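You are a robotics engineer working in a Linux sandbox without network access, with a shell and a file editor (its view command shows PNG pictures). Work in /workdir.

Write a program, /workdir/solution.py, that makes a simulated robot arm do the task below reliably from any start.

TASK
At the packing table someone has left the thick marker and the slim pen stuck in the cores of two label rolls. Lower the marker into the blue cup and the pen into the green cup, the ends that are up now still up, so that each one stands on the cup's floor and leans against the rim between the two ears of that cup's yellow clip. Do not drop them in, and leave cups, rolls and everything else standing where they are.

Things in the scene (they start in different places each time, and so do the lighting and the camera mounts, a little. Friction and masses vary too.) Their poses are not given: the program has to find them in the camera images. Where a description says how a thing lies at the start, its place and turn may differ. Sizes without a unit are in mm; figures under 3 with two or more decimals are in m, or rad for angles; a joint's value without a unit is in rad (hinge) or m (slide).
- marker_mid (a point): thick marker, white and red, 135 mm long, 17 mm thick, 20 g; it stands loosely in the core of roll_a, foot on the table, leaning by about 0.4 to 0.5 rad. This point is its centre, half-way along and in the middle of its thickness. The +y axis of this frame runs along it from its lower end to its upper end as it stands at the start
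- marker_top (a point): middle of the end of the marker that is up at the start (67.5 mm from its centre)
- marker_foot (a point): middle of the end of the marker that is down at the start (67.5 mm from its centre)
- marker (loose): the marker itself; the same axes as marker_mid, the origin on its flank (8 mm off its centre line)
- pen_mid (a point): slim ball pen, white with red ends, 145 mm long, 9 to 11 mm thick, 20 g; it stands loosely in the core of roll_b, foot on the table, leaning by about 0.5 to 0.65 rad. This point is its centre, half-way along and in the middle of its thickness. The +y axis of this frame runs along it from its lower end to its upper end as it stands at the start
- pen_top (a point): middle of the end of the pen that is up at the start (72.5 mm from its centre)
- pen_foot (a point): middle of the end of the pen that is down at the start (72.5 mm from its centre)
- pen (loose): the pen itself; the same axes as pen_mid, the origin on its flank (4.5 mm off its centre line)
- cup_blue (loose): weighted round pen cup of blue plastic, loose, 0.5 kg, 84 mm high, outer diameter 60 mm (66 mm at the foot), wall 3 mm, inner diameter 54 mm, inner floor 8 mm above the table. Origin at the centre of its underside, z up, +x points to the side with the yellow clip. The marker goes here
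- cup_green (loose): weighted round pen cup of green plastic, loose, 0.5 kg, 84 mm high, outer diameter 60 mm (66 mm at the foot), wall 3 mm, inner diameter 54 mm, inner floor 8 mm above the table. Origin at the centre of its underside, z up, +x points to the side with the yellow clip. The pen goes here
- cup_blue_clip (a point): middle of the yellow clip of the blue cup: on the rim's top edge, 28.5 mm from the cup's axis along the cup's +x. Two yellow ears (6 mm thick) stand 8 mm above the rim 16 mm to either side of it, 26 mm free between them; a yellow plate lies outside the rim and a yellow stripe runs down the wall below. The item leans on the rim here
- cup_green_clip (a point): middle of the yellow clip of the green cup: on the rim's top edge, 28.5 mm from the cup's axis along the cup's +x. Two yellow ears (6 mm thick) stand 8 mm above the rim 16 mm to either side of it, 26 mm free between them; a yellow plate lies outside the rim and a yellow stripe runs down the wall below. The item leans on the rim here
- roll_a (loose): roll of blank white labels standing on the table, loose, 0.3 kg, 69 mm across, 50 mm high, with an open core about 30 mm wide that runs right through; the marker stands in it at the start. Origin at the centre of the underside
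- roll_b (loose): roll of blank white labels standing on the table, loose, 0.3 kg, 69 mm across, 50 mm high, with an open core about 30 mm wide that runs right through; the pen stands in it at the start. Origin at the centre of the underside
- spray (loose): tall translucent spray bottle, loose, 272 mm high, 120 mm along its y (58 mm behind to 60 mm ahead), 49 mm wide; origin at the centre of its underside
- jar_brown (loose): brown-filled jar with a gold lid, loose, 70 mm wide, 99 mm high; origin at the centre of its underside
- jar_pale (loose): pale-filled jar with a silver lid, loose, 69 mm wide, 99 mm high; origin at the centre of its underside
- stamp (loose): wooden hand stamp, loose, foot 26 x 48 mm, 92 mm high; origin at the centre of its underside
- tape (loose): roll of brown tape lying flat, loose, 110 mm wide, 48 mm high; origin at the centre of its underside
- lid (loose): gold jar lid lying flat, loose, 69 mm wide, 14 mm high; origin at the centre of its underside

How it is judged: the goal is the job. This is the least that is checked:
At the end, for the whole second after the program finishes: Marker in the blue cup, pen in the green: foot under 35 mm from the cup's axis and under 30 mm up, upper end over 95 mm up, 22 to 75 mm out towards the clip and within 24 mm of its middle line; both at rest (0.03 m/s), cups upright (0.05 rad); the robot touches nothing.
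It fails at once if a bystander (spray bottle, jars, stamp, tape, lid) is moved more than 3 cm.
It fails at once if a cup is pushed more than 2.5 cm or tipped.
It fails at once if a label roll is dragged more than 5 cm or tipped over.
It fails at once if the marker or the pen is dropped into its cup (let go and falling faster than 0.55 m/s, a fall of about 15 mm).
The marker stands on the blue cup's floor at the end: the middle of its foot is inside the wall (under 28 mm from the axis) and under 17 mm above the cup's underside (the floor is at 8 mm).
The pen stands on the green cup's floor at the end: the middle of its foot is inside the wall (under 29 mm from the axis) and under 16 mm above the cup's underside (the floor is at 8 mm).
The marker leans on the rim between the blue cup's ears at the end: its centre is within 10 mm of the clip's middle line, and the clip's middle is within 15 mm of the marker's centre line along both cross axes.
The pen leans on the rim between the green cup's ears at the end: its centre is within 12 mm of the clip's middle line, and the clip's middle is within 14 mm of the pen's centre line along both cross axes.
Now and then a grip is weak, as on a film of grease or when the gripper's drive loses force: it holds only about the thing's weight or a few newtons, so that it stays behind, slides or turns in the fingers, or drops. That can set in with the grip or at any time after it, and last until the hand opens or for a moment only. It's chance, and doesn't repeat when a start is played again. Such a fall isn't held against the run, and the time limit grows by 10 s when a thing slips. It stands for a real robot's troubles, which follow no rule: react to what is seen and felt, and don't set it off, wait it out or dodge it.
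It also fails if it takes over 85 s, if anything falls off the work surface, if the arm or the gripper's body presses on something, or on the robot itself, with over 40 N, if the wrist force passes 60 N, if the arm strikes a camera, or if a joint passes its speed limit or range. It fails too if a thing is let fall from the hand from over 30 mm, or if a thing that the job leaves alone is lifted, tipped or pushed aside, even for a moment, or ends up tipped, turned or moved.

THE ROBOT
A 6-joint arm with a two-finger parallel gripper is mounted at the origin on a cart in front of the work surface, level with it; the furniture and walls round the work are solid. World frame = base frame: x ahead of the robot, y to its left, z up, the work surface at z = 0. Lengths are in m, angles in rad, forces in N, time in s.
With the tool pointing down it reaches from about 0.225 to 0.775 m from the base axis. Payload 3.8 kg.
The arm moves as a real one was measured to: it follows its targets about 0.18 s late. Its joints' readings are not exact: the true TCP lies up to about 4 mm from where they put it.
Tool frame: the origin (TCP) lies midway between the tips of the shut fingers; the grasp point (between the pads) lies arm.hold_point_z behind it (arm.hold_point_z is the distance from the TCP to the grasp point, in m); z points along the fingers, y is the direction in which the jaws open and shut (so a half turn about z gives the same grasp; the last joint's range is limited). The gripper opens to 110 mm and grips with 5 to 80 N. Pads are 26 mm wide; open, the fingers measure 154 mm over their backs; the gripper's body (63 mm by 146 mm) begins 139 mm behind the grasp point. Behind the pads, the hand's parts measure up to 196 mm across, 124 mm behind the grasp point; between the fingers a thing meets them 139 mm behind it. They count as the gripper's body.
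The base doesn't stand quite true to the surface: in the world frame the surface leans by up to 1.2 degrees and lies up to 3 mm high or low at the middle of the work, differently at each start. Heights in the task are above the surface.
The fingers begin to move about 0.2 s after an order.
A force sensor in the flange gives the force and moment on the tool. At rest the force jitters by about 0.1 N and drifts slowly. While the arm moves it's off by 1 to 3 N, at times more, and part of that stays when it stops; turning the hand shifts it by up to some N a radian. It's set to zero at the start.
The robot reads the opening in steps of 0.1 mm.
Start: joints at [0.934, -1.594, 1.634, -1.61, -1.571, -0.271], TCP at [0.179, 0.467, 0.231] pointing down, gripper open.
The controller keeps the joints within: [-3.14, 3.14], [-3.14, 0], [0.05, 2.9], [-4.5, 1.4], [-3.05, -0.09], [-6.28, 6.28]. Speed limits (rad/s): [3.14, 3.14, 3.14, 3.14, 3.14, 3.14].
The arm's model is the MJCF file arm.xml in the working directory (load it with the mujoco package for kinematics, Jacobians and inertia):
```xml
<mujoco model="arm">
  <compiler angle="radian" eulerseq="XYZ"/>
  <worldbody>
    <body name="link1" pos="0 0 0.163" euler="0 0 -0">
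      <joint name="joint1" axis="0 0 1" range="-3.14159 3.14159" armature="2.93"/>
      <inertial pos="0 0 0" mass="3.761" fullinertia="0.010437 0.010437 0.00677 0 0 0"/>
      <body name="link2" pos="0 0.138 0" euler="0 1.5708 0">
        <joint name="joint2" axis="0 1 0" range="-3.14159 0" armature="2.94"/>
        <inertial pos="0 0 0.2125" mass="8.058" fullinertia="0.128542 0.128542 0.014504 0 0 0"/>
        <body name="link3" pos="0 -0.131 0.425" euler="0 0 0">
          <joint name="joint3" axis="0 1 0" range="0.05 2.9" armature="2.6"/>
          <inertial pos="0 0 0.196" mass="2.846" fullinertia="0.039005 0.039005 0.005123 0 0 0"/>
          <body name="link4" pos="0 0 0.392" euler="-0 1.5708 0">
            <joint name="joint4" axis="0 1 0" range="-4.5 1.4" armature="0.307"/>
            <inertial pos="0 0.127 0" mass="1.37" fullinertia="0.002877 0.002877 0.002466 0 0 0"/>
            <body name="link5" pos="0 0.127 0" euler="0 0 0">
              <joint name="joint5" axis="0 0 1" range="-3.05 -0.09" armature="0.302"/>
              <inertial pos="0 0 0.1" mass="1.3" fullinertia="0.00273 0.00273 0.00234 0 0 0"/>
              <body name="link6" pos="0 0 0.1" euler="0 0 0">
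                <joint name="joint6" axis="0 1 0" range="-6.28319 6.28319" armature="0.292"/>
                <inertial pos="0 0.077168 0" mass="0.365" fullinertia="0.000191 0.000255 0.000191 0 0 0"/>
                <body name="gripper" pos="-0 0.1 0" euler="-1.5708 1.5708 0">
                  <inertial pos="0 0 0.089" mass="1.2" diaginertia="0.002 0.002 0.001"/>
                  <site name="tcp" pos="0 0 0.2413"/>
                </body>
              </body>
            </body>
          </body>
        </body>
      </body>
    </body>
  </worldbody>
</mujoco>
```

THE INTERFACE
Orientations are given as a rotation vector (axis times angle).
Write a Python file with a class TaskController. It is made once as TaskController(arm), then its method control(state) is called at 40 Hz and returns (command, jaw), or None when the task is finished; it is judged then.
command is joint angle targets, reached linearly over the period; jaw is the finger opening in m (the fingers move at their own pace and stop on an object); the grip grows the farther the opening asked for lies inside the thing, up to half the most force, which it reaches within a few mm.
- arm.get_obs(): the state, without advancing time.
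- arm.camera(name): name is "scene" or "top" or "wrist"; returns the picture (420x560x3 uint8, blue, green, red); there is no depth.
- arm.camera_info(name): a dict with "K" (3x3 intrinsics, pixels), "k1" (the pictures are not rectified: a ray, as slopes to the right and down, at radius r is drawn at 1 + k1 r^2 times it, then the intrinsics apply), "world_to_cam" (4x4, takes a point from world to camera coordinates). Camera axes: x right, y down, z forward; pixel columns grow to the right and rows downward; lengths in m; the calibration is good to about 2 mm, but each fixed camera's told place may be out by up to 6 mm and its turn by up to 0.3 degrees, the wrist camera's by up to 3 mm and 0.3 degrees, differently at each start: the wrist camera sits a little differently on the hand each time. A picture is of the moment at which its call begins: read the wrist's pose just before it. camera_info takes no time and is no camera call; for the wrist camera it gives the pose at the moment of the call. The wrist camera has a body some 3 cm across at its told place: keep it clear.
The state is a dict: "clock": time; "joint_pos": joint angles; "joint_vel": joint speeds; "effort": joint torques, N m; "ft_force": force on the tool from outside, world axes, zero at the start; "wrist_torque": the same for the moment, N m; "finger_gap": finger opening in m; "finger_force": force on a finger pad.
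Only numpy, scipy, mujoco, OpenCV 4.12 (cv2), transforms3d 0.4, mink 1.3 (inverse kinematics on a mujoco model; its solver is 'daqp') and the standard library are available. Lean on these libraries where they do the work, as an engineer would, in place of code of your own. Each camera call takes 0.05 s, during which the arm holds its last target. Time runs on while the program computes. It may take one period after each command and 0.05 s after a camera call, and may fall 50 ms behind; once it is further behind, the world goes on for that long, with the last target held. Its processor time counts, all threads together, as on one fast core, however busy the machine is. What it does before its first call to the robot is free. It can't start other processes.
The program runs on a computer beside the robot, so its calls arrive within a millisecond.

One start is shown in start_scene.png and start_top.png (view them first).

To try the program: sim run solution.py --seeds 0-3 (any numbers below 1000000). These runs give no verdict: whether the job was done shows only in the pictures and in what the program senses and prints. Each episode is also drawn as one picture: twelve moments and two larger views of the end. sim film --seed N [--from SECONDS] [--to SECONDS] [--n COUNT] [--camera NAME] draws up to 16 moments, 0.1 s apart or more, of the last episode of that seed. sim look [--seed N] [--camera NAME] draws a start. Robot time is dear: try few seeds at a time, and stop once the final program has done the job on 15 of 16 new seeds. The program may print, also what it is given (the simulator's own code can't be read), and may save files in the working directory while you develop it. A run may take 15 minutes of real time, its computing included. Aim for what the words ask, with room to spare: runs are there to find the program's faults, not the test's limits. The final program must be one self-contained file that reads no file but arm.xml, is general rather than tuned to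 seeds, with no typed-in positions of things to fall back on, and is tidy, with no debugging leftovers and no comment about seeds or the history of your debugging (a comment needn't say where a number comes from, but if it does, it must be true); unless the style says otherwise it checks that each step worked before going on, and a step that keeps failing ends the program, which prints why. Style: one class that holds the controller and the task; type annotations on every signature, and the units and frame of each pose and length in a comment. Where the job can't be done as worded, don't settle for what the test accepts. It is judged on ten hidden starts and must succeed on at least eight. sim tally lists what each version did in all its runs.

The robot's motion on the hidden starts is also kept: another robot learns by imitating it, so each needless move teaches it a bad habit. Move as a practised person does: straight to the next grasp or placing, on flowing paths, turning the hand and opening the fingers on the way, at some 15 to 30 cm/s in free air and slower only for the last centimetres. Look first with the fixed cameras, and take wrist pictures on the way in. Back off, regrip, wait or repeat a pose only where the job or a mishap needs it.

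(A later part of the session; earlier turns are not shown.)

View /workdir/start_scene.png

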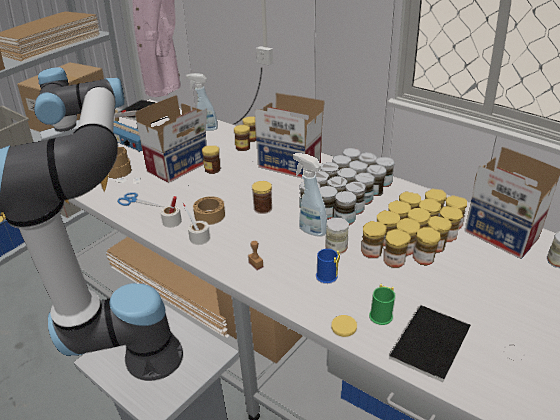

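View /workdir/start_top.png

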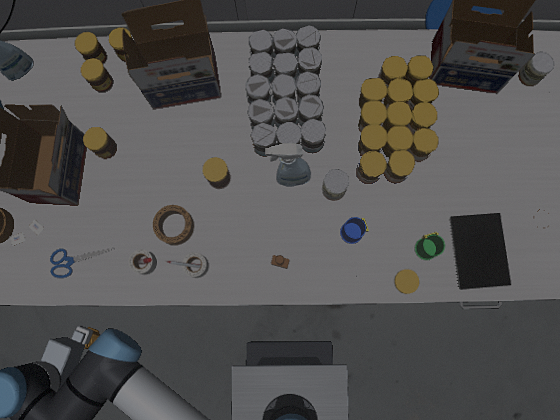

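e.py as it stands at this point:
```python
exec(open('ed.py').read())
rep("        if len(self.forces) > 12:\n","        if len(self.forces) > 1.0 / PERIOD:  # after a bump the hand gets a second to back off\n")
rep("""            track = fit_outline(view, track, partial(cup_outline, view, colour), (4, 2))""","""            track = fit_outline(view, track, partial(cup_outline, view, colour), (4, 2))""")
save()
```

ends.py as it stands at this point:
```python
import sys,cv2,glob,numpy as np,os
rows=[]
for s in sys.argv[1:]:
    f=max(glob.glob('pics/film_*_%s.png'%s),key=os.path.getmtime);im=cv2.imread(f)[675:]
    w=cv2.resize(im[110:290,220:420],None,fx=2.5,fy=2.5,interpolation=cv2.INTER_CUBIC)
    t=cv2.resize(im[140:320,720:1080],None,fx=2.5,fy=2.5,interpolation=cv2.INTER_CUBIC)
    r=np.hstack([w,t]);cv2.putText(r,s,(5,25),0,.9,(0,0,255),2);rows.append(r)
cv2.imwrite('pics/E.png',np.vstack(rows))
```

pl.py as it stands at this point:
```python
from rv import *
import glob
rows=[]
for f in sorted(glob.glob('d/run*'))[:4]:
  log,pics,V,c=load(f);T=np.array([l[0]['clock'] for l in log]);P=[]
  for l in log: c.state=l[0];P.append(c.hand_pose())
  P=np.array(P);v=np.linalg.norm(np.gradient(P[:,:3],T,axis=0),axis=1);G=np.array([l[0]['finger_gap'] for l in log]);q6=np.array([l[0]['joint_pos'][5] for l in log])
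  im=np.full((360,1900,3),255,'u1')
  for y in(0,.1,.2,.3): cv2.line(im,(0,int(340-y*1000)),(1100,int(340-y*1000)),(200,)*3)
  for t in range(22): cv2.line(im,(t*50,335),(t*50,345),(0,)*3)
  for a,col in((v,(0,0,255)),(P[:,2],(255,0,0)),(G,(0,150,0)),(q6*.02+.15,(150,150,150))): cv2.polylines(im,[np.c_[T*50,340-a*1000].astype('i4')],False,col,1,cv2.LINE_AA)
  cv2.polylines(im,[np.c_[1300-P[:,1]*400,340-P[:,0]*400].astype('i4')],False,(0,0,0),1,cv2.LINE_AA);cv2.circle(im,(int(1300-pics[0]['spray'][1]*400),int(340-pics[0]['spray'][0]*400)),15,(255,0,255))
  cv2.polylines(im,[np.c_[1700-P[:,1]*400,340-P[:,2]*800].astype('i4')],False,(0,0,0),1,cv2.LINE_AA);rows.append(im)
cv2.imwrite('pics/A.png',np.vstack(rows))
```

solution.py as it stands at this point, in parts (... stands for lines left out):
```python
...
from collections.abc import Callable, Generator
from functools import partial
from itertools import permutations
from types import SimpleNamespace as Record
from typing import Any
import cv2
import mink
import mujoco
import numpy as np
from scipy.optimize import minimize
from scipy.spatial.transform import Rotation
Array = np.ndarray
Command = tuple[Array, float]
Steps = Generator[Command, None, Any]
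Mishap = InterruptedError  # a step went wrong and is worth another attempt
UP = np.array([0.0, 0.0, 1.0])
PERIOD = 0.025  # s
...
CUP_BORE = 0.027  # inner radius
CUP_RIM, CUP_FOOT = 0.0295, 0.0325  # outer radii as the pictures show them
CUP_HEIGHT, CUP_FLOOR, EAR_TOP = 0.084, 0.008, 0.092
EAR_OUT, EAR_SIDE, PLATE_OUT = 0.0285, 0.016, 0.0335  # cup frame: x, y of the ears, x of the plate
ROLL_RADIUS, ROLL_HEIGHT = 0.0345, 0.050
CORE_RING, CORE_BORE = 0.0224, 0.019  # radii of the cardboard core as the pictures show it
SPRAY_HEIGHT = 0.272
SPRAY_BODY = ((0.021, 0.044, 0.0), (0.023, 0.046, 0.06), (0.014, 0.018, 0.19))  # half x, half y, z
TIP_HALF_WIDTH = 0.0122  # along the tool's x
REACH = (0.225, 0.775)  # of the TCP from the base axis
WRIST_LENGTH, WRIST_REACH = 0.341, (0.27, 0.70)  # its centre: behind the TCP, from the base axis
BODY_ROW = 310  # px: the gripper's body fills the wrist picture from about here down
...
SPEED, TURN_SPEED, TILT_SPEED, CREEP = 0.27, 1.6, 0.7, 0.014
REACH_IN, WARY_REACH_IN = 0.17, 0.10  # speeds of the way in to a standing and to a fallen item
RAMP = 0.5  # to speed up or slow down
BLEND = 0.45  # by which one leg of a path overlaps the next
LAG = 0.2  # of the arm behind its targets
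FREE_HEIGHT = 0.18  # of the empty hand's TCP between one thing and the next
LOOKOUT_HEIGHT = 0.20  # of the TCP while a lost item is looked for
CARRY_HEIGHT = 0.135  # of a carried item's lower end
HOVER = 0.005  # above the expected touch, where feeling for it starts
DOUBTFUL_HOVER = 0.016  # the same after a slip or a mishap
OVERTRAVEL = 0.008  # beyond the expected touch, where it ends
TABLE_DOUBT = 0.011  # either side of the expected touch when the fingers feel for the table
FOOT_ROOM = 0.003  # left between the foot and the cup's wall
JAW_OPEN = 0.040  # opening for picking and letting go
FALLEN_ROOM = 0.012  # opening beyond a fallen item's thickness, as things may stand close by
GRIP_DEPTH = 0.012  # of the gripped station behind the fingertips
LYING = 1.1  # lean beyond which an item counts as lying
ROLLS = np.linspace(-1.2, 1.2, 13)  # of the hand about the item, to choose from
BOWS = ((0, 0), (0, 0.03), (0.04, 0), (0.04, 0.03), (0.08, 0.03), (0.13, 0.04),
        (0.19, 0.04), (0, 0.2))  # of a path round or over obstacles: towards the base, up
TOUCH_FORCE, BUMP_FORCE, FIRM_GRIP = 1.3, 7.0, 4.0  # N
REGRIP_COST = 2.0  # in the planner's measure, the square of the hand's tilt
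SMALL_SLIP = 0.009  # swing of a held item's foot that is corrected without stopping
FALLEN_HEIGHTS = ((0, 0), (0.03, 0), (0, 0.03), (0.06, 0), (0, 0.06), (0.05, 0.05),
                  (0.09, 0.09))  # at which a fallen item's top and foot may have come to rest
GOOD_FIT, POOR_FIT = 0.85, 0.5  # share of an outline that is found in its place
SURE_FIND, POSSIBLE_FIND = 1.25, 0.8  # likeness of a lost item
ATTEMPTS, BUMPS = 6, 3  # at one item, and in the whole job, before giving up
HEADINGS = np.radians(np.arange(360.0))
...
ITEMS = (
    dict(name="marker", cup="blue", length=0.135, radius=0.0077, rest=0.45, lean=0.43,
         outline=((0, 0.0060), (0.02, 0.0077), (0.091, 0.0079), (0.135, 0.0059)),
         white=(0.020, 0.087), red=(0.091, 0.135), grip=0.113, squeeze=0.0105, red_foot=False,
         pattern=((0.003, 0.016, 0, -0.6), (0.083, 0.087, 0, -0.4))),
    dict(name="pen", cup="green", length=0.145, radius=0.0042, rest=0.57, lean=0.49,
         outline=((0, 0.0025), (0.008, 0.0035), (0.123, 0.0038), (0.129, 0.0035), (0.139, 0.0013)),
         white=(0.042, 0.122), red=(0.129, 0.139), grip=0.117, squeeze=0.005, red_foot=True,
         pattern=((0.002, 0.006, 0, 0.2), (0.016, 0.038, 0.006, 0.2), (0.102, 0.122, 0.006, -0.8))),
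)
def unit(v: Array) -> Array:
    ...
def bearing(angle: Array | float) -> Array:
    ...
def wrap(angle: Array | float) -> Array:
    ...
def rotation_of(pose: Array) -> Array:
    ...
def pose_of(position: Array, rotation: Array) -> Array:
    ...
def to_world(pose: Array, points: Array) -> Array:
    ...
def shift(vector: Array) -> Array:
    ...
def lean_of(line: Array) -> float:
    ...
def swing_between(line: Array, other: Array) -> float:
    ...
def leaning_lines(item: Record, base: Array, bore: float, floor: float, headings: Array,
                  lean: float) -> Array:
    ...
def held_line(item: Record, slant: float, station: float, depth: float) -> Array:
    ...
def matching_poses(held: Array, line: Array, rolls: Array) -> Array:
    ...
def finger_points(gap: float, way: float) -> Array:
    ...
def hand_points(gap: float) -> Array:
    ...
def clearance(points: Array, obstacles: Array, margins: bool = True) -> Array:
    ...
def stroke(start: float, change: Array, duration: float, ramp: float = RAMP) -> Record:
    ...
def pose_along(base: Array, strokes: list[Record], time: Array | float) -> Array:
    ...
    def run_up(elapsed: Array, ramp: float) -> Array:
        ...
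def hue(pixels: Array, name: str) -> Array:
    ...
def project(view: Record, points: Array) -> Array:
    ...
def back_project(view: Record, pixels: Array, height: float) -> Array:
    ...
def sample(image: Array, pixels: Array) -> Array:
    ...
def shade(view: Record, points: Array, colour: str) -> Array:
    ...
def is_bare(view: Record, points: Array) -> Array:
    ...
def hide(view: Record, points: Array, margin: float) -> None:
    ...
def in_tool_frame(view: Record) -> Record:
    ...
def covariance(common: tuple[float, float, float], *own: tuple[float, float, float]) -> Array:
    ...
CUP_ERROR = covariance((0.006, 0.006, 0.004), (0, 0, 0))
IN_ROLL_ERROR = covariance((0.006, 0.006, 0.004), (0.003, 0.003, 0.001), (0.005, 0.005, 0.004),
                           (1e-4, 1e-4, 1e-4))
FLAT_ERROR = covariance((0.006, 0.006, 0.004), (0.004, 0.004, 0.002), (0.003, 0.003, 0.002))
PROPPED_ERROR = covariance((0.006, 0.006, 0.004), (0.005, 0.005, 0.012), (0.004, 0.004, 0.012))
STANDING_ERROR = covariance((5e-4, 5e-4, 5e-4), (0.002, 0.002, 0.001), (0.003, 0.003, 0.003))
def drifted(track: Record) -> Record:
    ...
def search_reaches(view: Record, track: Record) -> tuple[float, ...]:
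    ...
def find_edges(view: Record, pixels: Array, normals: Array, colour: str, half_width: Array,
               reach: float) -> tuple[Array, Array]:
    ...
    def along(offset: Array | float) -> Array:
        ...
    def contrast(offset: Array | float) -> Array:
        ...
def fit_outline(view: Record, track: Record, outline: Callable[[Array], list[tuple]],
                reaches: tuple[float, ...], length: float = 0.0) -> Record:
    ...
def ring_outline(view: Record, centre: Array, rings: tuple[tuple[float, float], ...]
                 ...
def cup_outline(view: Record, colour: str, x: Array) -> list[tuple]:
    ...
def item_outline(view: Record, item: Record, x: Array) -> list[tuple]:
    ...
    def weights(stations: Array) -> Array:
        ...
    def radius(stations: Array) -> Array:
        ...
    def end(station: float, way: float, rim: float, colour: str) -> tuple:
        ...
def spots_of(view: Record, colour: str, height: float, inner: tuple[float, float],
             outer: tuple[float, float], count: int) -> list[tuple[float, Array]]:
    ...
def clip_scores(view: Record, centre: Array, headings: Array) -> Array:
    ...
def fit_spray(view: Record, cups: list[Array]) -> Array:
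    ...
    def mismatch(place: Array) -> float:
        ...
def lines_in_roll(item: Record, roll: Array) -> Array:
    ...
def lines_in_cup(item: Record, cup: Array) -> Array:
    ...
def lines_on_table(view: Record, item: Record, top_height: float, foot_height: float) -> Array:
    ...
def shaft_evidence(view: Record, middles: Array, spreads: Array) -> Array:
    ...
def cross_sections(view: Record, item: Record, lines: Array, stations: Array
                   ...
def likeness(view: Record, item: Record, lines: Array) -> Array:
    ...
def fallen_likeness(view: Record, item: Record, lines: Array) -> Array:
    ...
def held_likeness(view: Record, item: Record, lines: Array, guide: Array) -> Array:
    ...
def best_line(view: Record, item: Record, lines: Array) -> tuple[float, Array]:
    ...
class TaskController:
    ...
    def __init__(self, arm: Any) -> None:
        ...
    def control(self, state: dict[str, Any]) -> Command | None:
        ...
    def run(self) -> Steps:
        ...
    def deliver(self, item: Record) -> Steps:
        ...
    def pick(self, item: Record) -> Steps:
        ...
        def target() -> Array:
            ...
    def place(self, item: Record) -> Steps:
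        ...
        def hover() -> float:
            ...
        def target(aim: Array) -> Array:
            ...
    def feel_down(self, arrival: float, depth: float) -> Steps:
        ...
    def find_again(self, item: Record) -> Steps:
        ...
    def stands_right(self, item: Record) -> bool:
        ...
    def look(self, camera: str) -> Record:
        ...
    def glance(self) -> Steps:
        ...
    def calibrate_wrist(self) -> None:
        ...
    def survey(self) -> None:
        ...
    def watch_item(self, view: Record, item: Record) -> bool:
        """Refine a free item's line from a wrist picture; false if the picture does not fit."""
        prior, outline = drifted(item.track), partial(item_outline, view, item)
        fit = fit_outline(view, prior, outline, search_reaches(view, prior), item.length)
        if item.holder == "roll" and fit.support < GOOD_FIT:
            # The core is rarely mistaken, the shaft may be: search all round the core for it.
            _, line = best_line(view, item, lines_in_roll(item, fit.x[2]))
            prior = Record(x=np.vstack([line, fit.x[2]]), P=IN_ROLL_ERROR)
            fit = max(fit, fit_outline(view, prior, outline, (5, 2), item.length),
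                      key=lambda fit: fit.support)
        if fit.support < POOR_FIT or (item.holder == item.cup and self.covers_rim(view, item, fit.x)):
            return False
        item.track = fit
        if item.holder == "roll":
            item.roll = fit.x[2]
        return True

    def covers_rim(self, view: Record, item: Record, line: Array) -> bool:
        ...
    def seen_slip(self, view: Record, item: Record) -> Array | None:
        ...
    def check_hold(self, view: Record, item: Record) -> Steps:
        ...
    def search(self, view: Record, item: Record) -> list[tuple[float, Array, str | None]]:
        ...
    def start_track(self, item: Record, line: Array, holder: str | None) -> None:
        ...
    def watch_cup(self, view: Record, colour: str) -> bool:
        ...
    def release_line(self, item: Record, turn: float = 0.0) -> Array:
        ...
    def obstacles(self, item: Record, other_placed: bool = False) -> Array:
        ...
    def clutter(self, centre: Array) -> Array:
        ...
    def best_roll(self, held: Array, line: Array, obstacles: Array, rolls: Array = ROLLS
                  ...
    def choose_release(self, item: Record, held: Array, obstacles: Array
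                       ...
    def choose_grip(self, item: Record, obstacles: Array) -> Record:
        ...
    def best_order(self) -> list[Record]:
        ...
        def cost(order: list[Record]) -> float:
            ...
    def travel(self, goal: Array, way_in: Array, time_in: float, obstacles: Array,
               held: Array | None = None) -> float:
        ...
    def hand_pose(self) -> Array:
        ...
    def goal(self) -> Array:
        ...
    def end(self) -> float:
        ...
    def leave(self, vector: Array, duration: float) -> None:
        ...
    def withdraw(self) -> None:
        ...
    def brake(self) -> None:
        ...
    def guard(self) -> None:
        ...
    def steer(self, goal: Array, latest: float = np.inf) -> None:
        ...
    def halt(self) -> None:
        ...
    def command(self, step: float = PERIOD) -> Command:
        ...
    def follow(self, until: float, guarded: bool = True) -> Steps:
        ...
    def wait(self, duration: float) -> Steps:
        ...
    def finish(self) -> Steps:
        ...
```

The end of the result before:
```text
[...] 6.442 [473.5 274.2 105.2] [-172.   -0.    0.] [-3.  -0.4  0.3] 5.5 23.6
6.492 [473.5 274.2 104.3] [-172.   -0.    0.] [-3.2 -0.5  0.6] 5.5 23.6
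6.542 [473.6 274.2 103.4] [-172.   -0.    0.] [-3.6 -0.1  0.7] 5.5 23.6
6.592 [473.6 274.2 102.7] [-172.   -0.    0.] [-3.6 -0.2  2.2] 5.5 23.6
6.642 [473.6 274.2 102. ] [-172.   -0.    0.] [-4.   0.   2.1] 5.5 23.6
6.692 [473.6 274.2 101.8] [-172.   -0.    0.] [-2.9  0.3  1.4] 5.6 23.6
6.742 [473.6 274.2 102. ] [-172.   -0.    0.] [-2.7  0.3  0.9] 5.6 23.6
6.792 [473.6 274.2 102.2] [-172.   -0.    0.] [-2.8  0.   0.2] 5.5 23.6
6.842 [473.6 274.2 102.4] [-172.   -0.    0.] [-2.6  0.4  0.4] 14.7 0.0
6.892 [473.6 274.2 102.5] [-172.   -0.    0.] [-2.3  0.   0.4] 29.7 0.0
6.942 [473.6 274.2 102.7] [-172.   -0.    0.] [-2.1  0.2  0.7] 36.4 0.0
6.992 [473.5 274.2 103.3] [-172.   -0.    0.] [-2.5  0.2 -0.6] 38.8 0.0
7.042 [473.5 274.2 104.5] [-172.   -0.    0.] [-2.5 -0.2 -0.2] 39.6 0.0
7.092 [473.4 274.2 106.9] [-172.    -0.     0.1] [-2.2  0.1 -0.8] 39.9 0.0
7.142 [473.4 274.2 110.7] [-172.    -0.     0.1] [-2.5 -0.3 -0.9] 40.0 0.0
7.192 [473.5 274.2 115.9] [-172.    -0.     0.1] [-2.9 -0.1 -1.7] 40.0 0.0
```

```bash
cd /workdir && sim film --seed 305 --from 3.62 --to 4.1 --n 2 --camera wrist | tee f1; sim film --seed 305 --from 6.4 --to 6.95 --n 2 --camera wrist | tee f2; cat films.txt; python - <<'EOF'
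import cv2,numpy as np
rows=[]
for f in ('f1','f2'):
    im=cv2.imread(open(f).read().split()[-1]);a,b=im[:,:600],im[:,600:]
    rows.append(np.hstack([cv2.resize(x[140:260,260:380],None,fx=4,fy=4,interpolation=cv2.INTER_CUBIC) for x in (a,b,np.clip(cv2.absdiff(a,b)*3.,0,255).astype(np.uint8))]))
im=cv2.imread(open('films.txt').readline().split()[-1]);a,b=im[:,:600],im[:,600:]
rows.append(np.hstack([cv2.resize(x[185:275,165:255],(480,480),interpolation=cv2.INTER_CUBIC) for x in (a,b,np.clip(cv2.absdiff(a,b)*3.,0,255).astype(np.uint8))]))
cv2.imwrite('pics/A.png',np.vstack(rows))
EOF
```

View /workdir/pics/A.png

```text
picture: /workdir/pics/part_25_305.png
picture: /workdir/pics/part_26_305.png
picture: /workdir/pics/part_22_305.png
picture: /workdir/pics/part_23_309.png
picture: /workdir/pics/part_24_310.png
```

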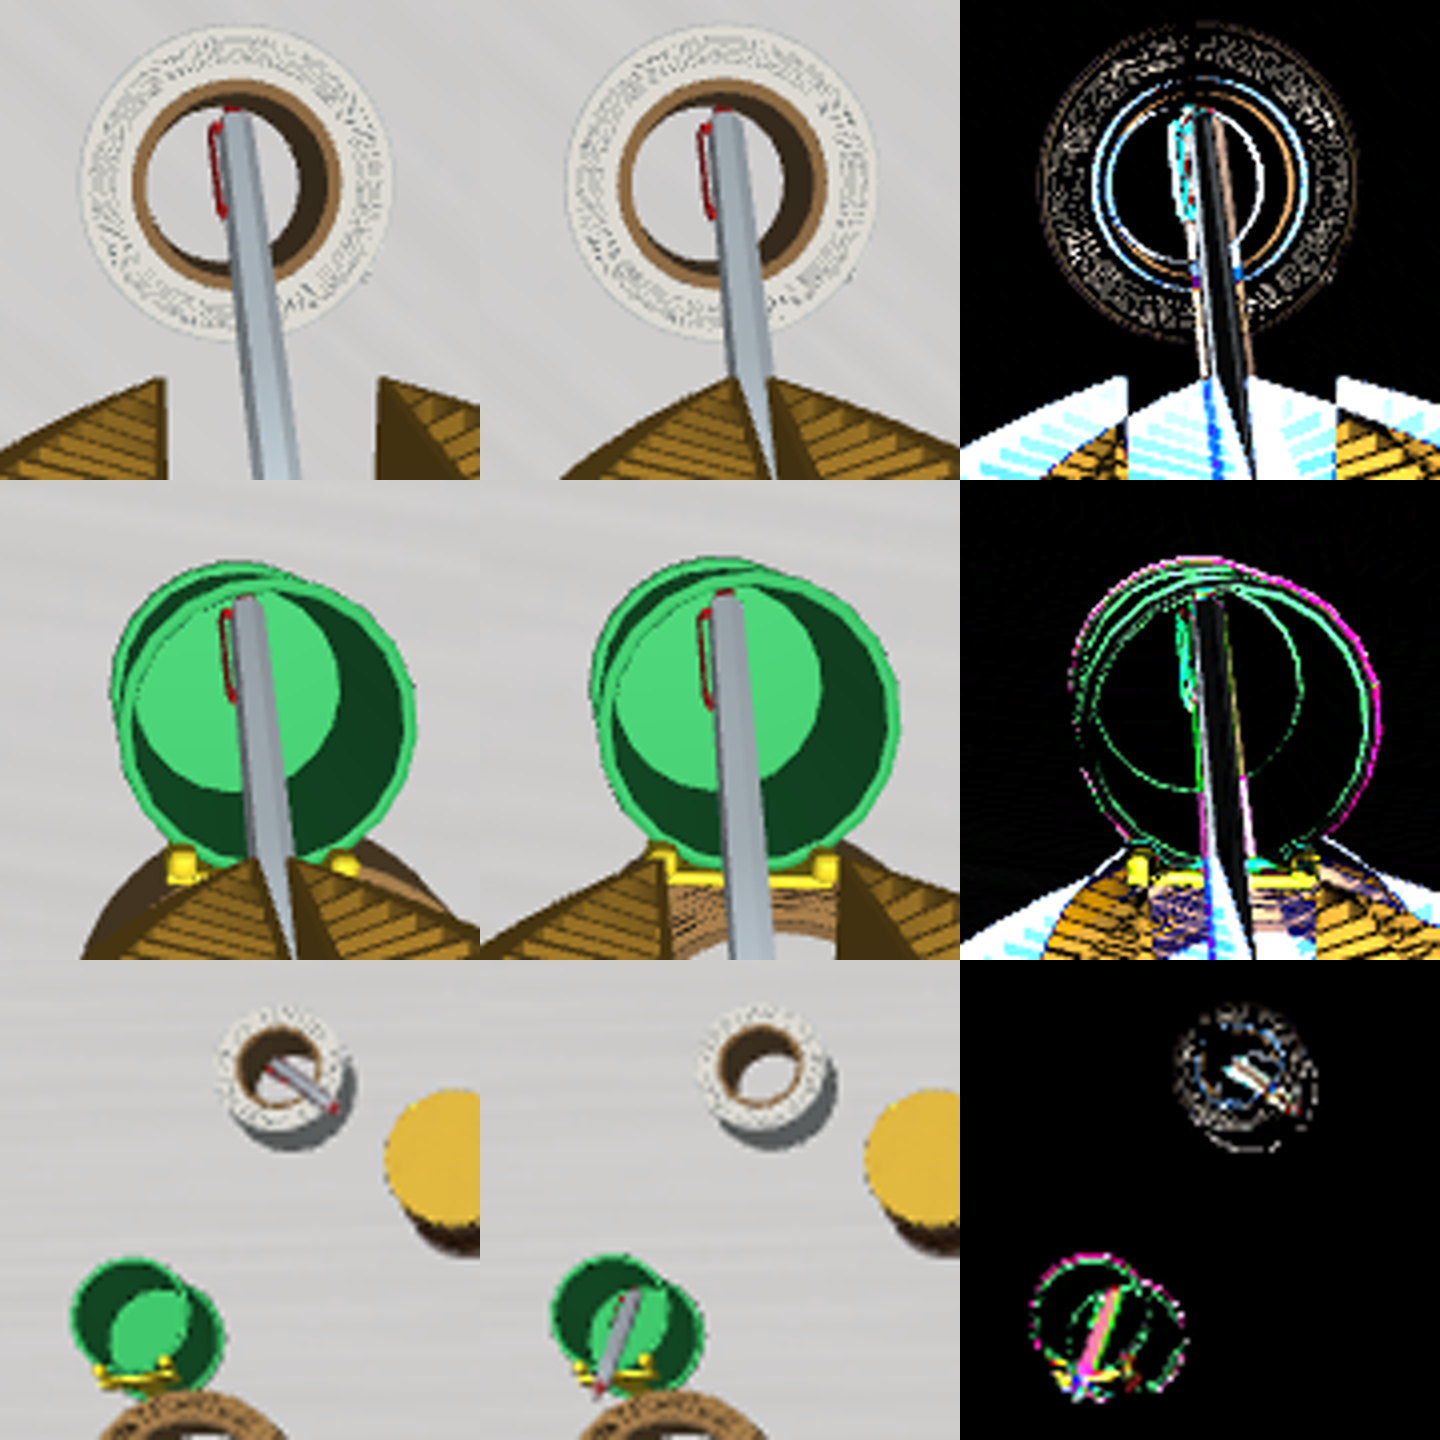

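```bash
cd /workdir && cat > e.py <<'EOF'
exec(open('ed.py').read())
rep("HOVER = 0.005 ","HOVER = 0.007 ")
rep("""        if fit.support < POOR_FIT or (item.holder == item.cup and self.covers_rim(view, item, fit.x)):
""","""        across = item.holder == item.cup and self.covers_rim(view, item, fit.x)
        if fit.support < POOR_FIT or across:
""")
save()
EOF
python e.py; awk 'length>100{print FILENAME":"FNR": "length}' solution.py; sed -n 1,80p solution.py; sim run solution.py --seeds 400-405 | grep -v "picture\|printed" && python ends.py 400 401 402 403 404 405; sim tally | tail -1
```

View /workdir/pics/E.png

```text
"""Stand the marker in the blue cup and the pen in the green one, leaning in their clips.

The top camera gives the rough layout. Wrist pictures taken on the move refine it by fitting
the outlines of the known shapes. The hand moves by overlapping smooth strokes, so that
corrections blend into the motion. Each item is picked, carried, stood on the cup's floor by
touch, let go and looked at; after a slip it is found again and picked from where it is.

Units: m, rad, s, N; pictures in px. Points are in the world (base) frame unless a comment says
"tool frame". A "pose" is the TCP's [x, y, z, heading, tilt about x, tilt about y], world frame,
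heading being the direction of the tool's x axis. A "line" is an item's [foot, top], the middles
of its two ends. An "obstacle" is an upright cylinder [x, y, radius, height, margin]; the
hand keeps out of the margin where it can. A "view" is a picture with its camera's place (eye),
axes and intrinsics and a mask of what is clear of the robot. A "track" is an estimate of a
thing's control points (x) with their covariance (P).
"""
from collections.abc import Callable, Generator
from functools import partial
from itertools import permutations
from types import SimpleNamespace as Record
from typing import Any

import cv2
import mink
import mujoco
import numpy as np
from scipy.optimize import minimize
from scipy.spatial.transform import Rotation

Array = np.ndarray
Command = tuple[Array, float]
Steps = Generator[Command, None, Any]
Mishap = InterruptedError  # a step went wrong and is worth another attempt

UP = np.array([0.0, 0.0, 1.0])
PERIOD = 0.025  # s

# Shapes, m. Heights are above the thing's underside.
CUP_BORE = 0.027  # inner radius
CUP_RIM, CUP_FOOT = 0.0295, 0.0325  # outer radii as the pictures show them
CUP_HEIGHT, CUP_FLOOR, EAR_TOP = 0.084, 0.008, 0.092
EAR_OUT, EAR_SIDE, PLATE_OUT = 0.0285, 0.016, 0.0335  # cup frame: x, y of the ears, x of the plate
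ROLL_RADIUS, ROLL_HEIGHT = 0.0345, 0.050
CORE_RING, CORE_BORE = 0.0224, 0.019  # radii of the cardboard core as the pictures show it
SPRAY_HEIGHT = 0.272
SPRAY_BODY = ((0.021, 0.044, 0.0), (0.023, 0.046, 0.06), (0.014, 0.018, 0.19))  # half x, half y, z
TIP_HALF_WIDTH = 0.0122  # along the tool's x
REACH = (0.225, 0.775)  # of the TCP from the base axis
WRIST_LENGTH, WRIST_REACH = 0.341, (0.27, 0.70)  # its centre: behind the TCP, from the base axis
BODY_ROW = 310  # px: the gripper's body fills the wrist picture from about here down

# Motion, in m, rad and s.
SPEED, TURN_SPEED, TILT_SPEED, CREEP = 0.27, 1.6, 0.7, 0.014
REACH_IN, WARY_REACH_IN = 0.17, 0.10  # speeds of the way in to a standing and to a fallen item
RAMP = 0.5  # to speed up or slow down
BLEND = 0.45  # by which one leg of a path overlaps the next
LAG = 0.2  # of the arm behind its targets
FREE_HEIGHT = 0.18  # of the empty hand's TCP between one thing and the next
LOOKOUT_HEIGHT = 0.20  # of the TCP while a lost item is looked for
CARRY_HEIGHT = 0.135  # of a carried item's lower end
HOVER = 0.007  # above the expected touch, where feeling for it starts
DOUBTFUL_HOVER = 0.016  # the same after a slip or a mishap
OVERTRAVEL = 0.008  # beyond the expected touch, where it ends
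TABLE_DOUBT = 0.011  # either side of the expected touch when the fingers feel for the table
FOOT_ROOM = 0.003  # left between the foot and the cup's wall
JAW_OPEN = 0.040  # opening for picking and letting go
FALLEN_ROOM = 0.012  # opening beyond a fallen item's thickness, as things may stand close by
GRIP_DEPTH = 0.012  # of the gripped station behind the fingertips
LYING = 1.1  # lean beyond which an item counts as lying
ROLLS = np.linspace(-1.2, 1.2, 13)  # of the hand about the item, to choose from
BOWS = ((0, 0), (0, 0.03), (0.04, 0), (0.04, 0.03), (0.08, 0.03), (0.13, 0.04),
        (0.19, 0.04), (0, 0.2))  # of a path round or over obstacles: towards the base, up
TOUCH_FORCE, BUMP_FORCE, FIRM_GRIP = 1.3, 7.0, 4.0  # N
REGRIP_COST = 2.0  # in the planner's measure, the square of the hand's tilt
SMALL_SLIP = 0.009  # swing of a held item's foot that is corrected without stopping
FALLEN_HEIGHTS = ((0, 0), (0.03, 0), (0, 0.03), (0.06, 0), (0, 0.06), (0.05, 0.05),
                  (0.09, 0.09))  # at which a fallen item's top and foot may have come to rest
GOOD_FIT, POOR_FIT = 0.85, 0.5  # share of an outline that is found in its place
SURE_FIND, POSSIBLE_FIND = 1.25, 0.8  # likeness of a lost item
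ATTEMPTS, BUMPS = 6, 3  # at one item, and in the whole job, before giving up

seed 400: ran (16.39 s, 0.24 s of it while the program computed)
  peaks (forces smoothed over 0.04 s; joint_speed as a share of its limit): {'wrist_N': 5.52, 'joint_speed': 0.25}
    Done: both items stand in their cups and lean in the clips.
seed 401: ran (5.03 s, 0.28 s of it while the program computed)
  peaks (forces smoothed over 0.04 s; joint_speed as a share of its limit): {'wrist_N': 1.45, 'joint_speed': 0.49}
    Stopped: there is no free way for the hand
seed 402: ran (21.25 s, 0.33 s of it while the program computed)
  peaks (forces smoothed over 0.04 s; joint_speed as a share of its limit): {'wrist_N': 4.13, 'joint_speed': 0.57}
    4.1 s, marker: it slipped out of the hand
    Done: both items stand in their cups and lean in the clips.
seed 403: ran (18.37 s, 0.28 s of it while the program computed)
  peaks (forces smoothed over 0.04 s; joint_speed as a share of its limit): {'wrist_N': 4.17, 'joint_speed': 0.61}
    Done: both items stand in their cups and lean in the clips.
seed 404: ran (18.42 s, 0.24 s of it while the program computed)
  peaks (forces smoothed over 0.04 s; joint_speed as a share of its limit): {'wrist_N': 5.86, 'joint_speed': 0.65}
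    Done: both items stand in their cups and lean in the clips.
seed 405: ran (16.13 s, 0.18 s of it while the program computed)
  peaks (forces smoothed over 0.04 s; joint_speed as a share of its limit): {'wrist_N': 6.81, 'joint_speed': 0.63}
    Done: both items stand in their cups and lean in the clips.
6 run
version 16, solution.py as it stands: 6 runs, on seeds 400-405; peak wrist force 7 N, highest fall 0 mm, largest shift of a thing to be left alone 1 mm
```

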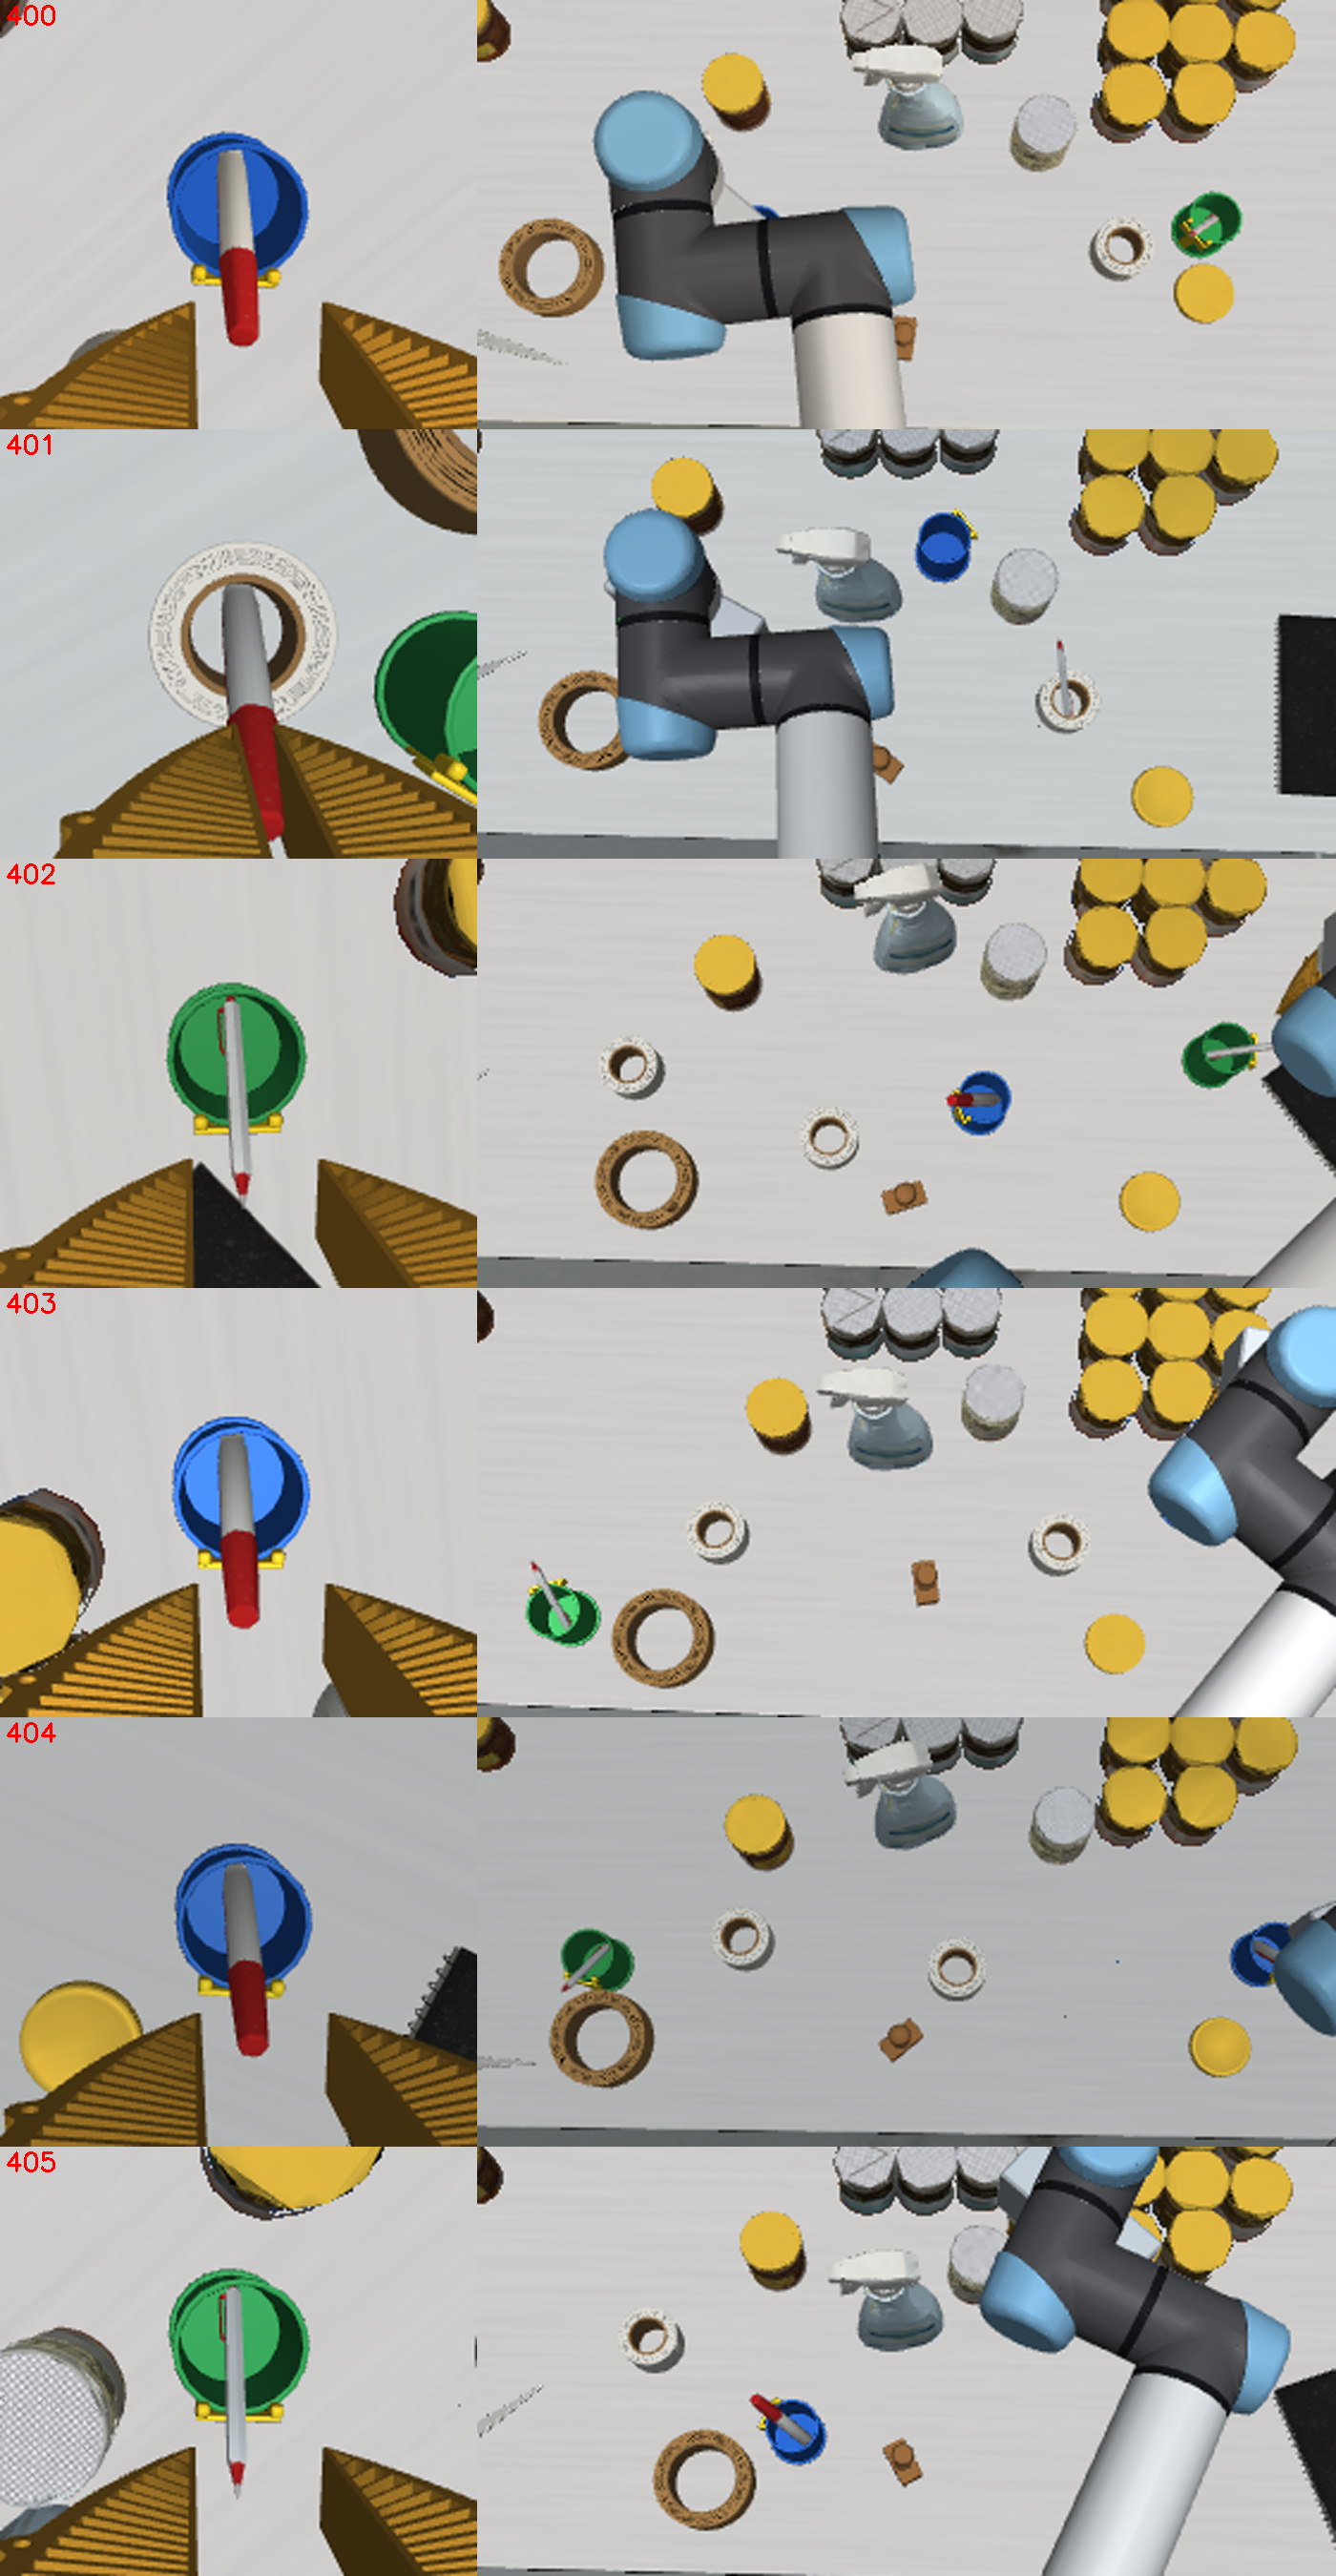

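```bash
cd /workdir && cat t7.py; echo ----; cat t2.py; ls d | head -100 | tr '\n' ' '; sim look --help 2>&1 | head -20
```

```text
from t2 import *
import glob
np.set_printoptions(precision=2,suppress=True,linewidth=190)
D=starts();T=[]
for f in sorted(glob.glob('lk/*.png')):
    d=dict(D[0]);d['top']=(D[0]['top'][0],cv2.imread(f));D.append(d)
for k,d in enumerate(D):
    a=Arm();a.d=d;a.o=d['obs'];c=TaskController(a);c.state=a.o;c.base=c.hand_pose()
    print(k if k<12 else k+88,end=' ')
    try:
        c.survey();t=time.process_time();o=c.best_order();print(c.spray,'%.2f'%(time.process_time()-t),end=' ')
        for it in o:
            ob=c.obstacles(it,it is o[1]);g=c.choose_grip(it,ob);pp=matching_poses(g.held,it.track.x[:2],g.roll)[0]
            _,turn,roll=c.choose_release(it,g.held,ob);pl=matching_poses(g.held,c.release_line(it,turn),roll)[0]
            H=hand_points(.04);up=np.outer(np.linspace(0,.1,6),shift(UP))
            print('|',it.name[0],'%.2f'%g.cost,'turn' if turn else '','tilt %.2f %.2f'%(np.hypot(*pp[4:]),np.hypot(*pl[4:])),'room %d %d'%tuple(1e3*clearance(to_world(p+up,H),ob).min() for p in(pp,pl)),end=' ')
    except RuntimeError as e: print('FAIL',e,end='')
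    print()
    v=c.first_views[0];im=cv2.resize(np.clip(v.image,0,255).astype('u1'),None,fx=2,fy=2);P=lambda p:tuple((project(v,p)*2+.5).round().astype(int))
    for cup in c.cups.values(): cv2.line(im,P(cup.track.x[0]+.084*UP),P(cup.track.x[0]+.084*UP+.06*bearing(cup.heading)),(0,0,255))
    for it,col in zip(c.items,((255,0,0),(0,140,0))):
        if hasattr(it,'track'): x=it.track.x;cv2.line(im,P(x[1]),P(1.5*x[1]-.5*x[0]),col,2)
    sp=c.spray
    for z in(0,.272): cv2.polylines(im,[(project(v,Rotation.from_rotvec(sp[2]*UP).apply([[.025,.06,z],[-.025,.06,z],[-.025,-.058,z],[.025,-.058,z]])+np.r_[sp[:2],0])*2).round().astype('i4')],True,(255,0,255))
    cv2.putText(im,str(k if k<12 else k+88),(230,590),0,.6,(0,0,0),2);T.append(im[260:600,220:920])
sheet(T[12:30],3,'pics/A.png');sheet(T[30:]+[T[8]],3,'pics/B.png')
----
from solution import *
import solution as S, pickle, time
from util import starts
class Arm:
    def get_obs(s): return s.o
    def camera_info(s,n): return s.d[n][0]
    def camera(s,n): return s.d[n][1]
def draw(view,groups,x,c=None,s=70):
    im=np.clip(view.image*(.6+.4*view.clear[...,None]),0,255).astype('u1')
    if c is None: c=project(view,x.mean(0))
    o=np.clip(np.round(c).astype(int)-s,0,[560-2*s,420-2*s]);k=420/(2*s)
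    im=cv2.resize(im[o[1]:o[1]+2*s,o[0]:o[0]+2*s],(420,420),interpolation=cv2.INTER_CUBIC)
    for w,off,out,col in groups:
        for sg in((-1,1) if col=='white' else (0,)):
            for p in project(view,w@x+off+sg*out): cv2.circle(im,tuple(((p-o+.5)*k*8-4).round().astype(int)),9,(255,0,255),-1,cv2.LINE_AA,3)
    return im
def sheet(A,n=4,f='pics/A.png'):
    A=A+[0*A[0]]*(-len(A)%n);cv2.imwrite(f,np.vstack([np.hstack(A[i:i+n]) for i in range(0,len(A),n)]))
if __name__=='__main__':
  for k,d in enumerate(starts()):
    a=Arm();a.d=d;a.o=d['obs'];c=TaskController(a);c.state=a.o;t=time.process_time();c.calibrate_wrist();c.survey();print(k,c.mount_error*1e3,c.spray,time.process_time()-t)
    if k==4: C,A4=c,a
  log,P=pickle.load(open('d/probe2.pk','rb'));c=C;A=[]
  for tag,o,info,im in P[2:]:
    A4.o=o;A4.d={'wrist':(info,im)};v=c.look('wrist');t=time.process_time()
    if tag.startswith('green') or tag=='blue':
        it=c.items[tag!='blue'];it.held=Record(x=np.array([[0,0,-.1],[0,0,-.11]]))
        ok=c.watch_cup(v,it);cup=c.cups[it.cup];print(tag,ok,cup.track.x*1e3,round(cup.track.support,2),np.sqrt(cup.track.P.diagonal())*1e3,np.degrees(cup.heading).round(),time.process_time()-t)
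        if ok and 'mv' not in tag: A.append(draw(v,cup_outline(v,it.cup,cup.track.x),cup.track.x))
    else:
        it=c.items[tag[0]=='p'];ok=c.watch_item(v,it);x=it.track.x;print(tag,ok,x.ravel()*1e3,round(getattr(it.track,'support',0),2),round(np.arccos(unit(x[1]-x[0])[2]),3),round(time.process_time()-t,3))
        if 'mv' not in tag: A.append(draw(v,item_outline(v,it,x),x))
  sheet(A)
probe2.pk run_0.249_-0.011.pk run_0.264_0.011.pk run_0.264_0.012.pk run_0.266_-0.018.pk run_0.268_0.013.pk run_0.276_-0.032.pk run_0.278_0.011.pk run_0.279_-0.028.pk run_0.285_0.041.pk run_0.292_-0.008.pk run_0.309_-0.009.pk run_0.309_-0.019.pk run_0.318_-0.017.pk st1799215569.498.pk st1799215574.035.pk st1799215574.344.pk st1799215574.712.pk st1799215580.344.pk st1799215586.086.pk st1799215587.357.pk st1799215592.170.pk st1799215593.999.pk st1799215600.117.pk st1799215601.116.pk st1799215606.816.pk usage: sim look [-h] [--seed SEED] [--camera CAMERA]

options:
  -h, --help       show this help message and exit
  --seed SEED
  --camera CAMERA
```

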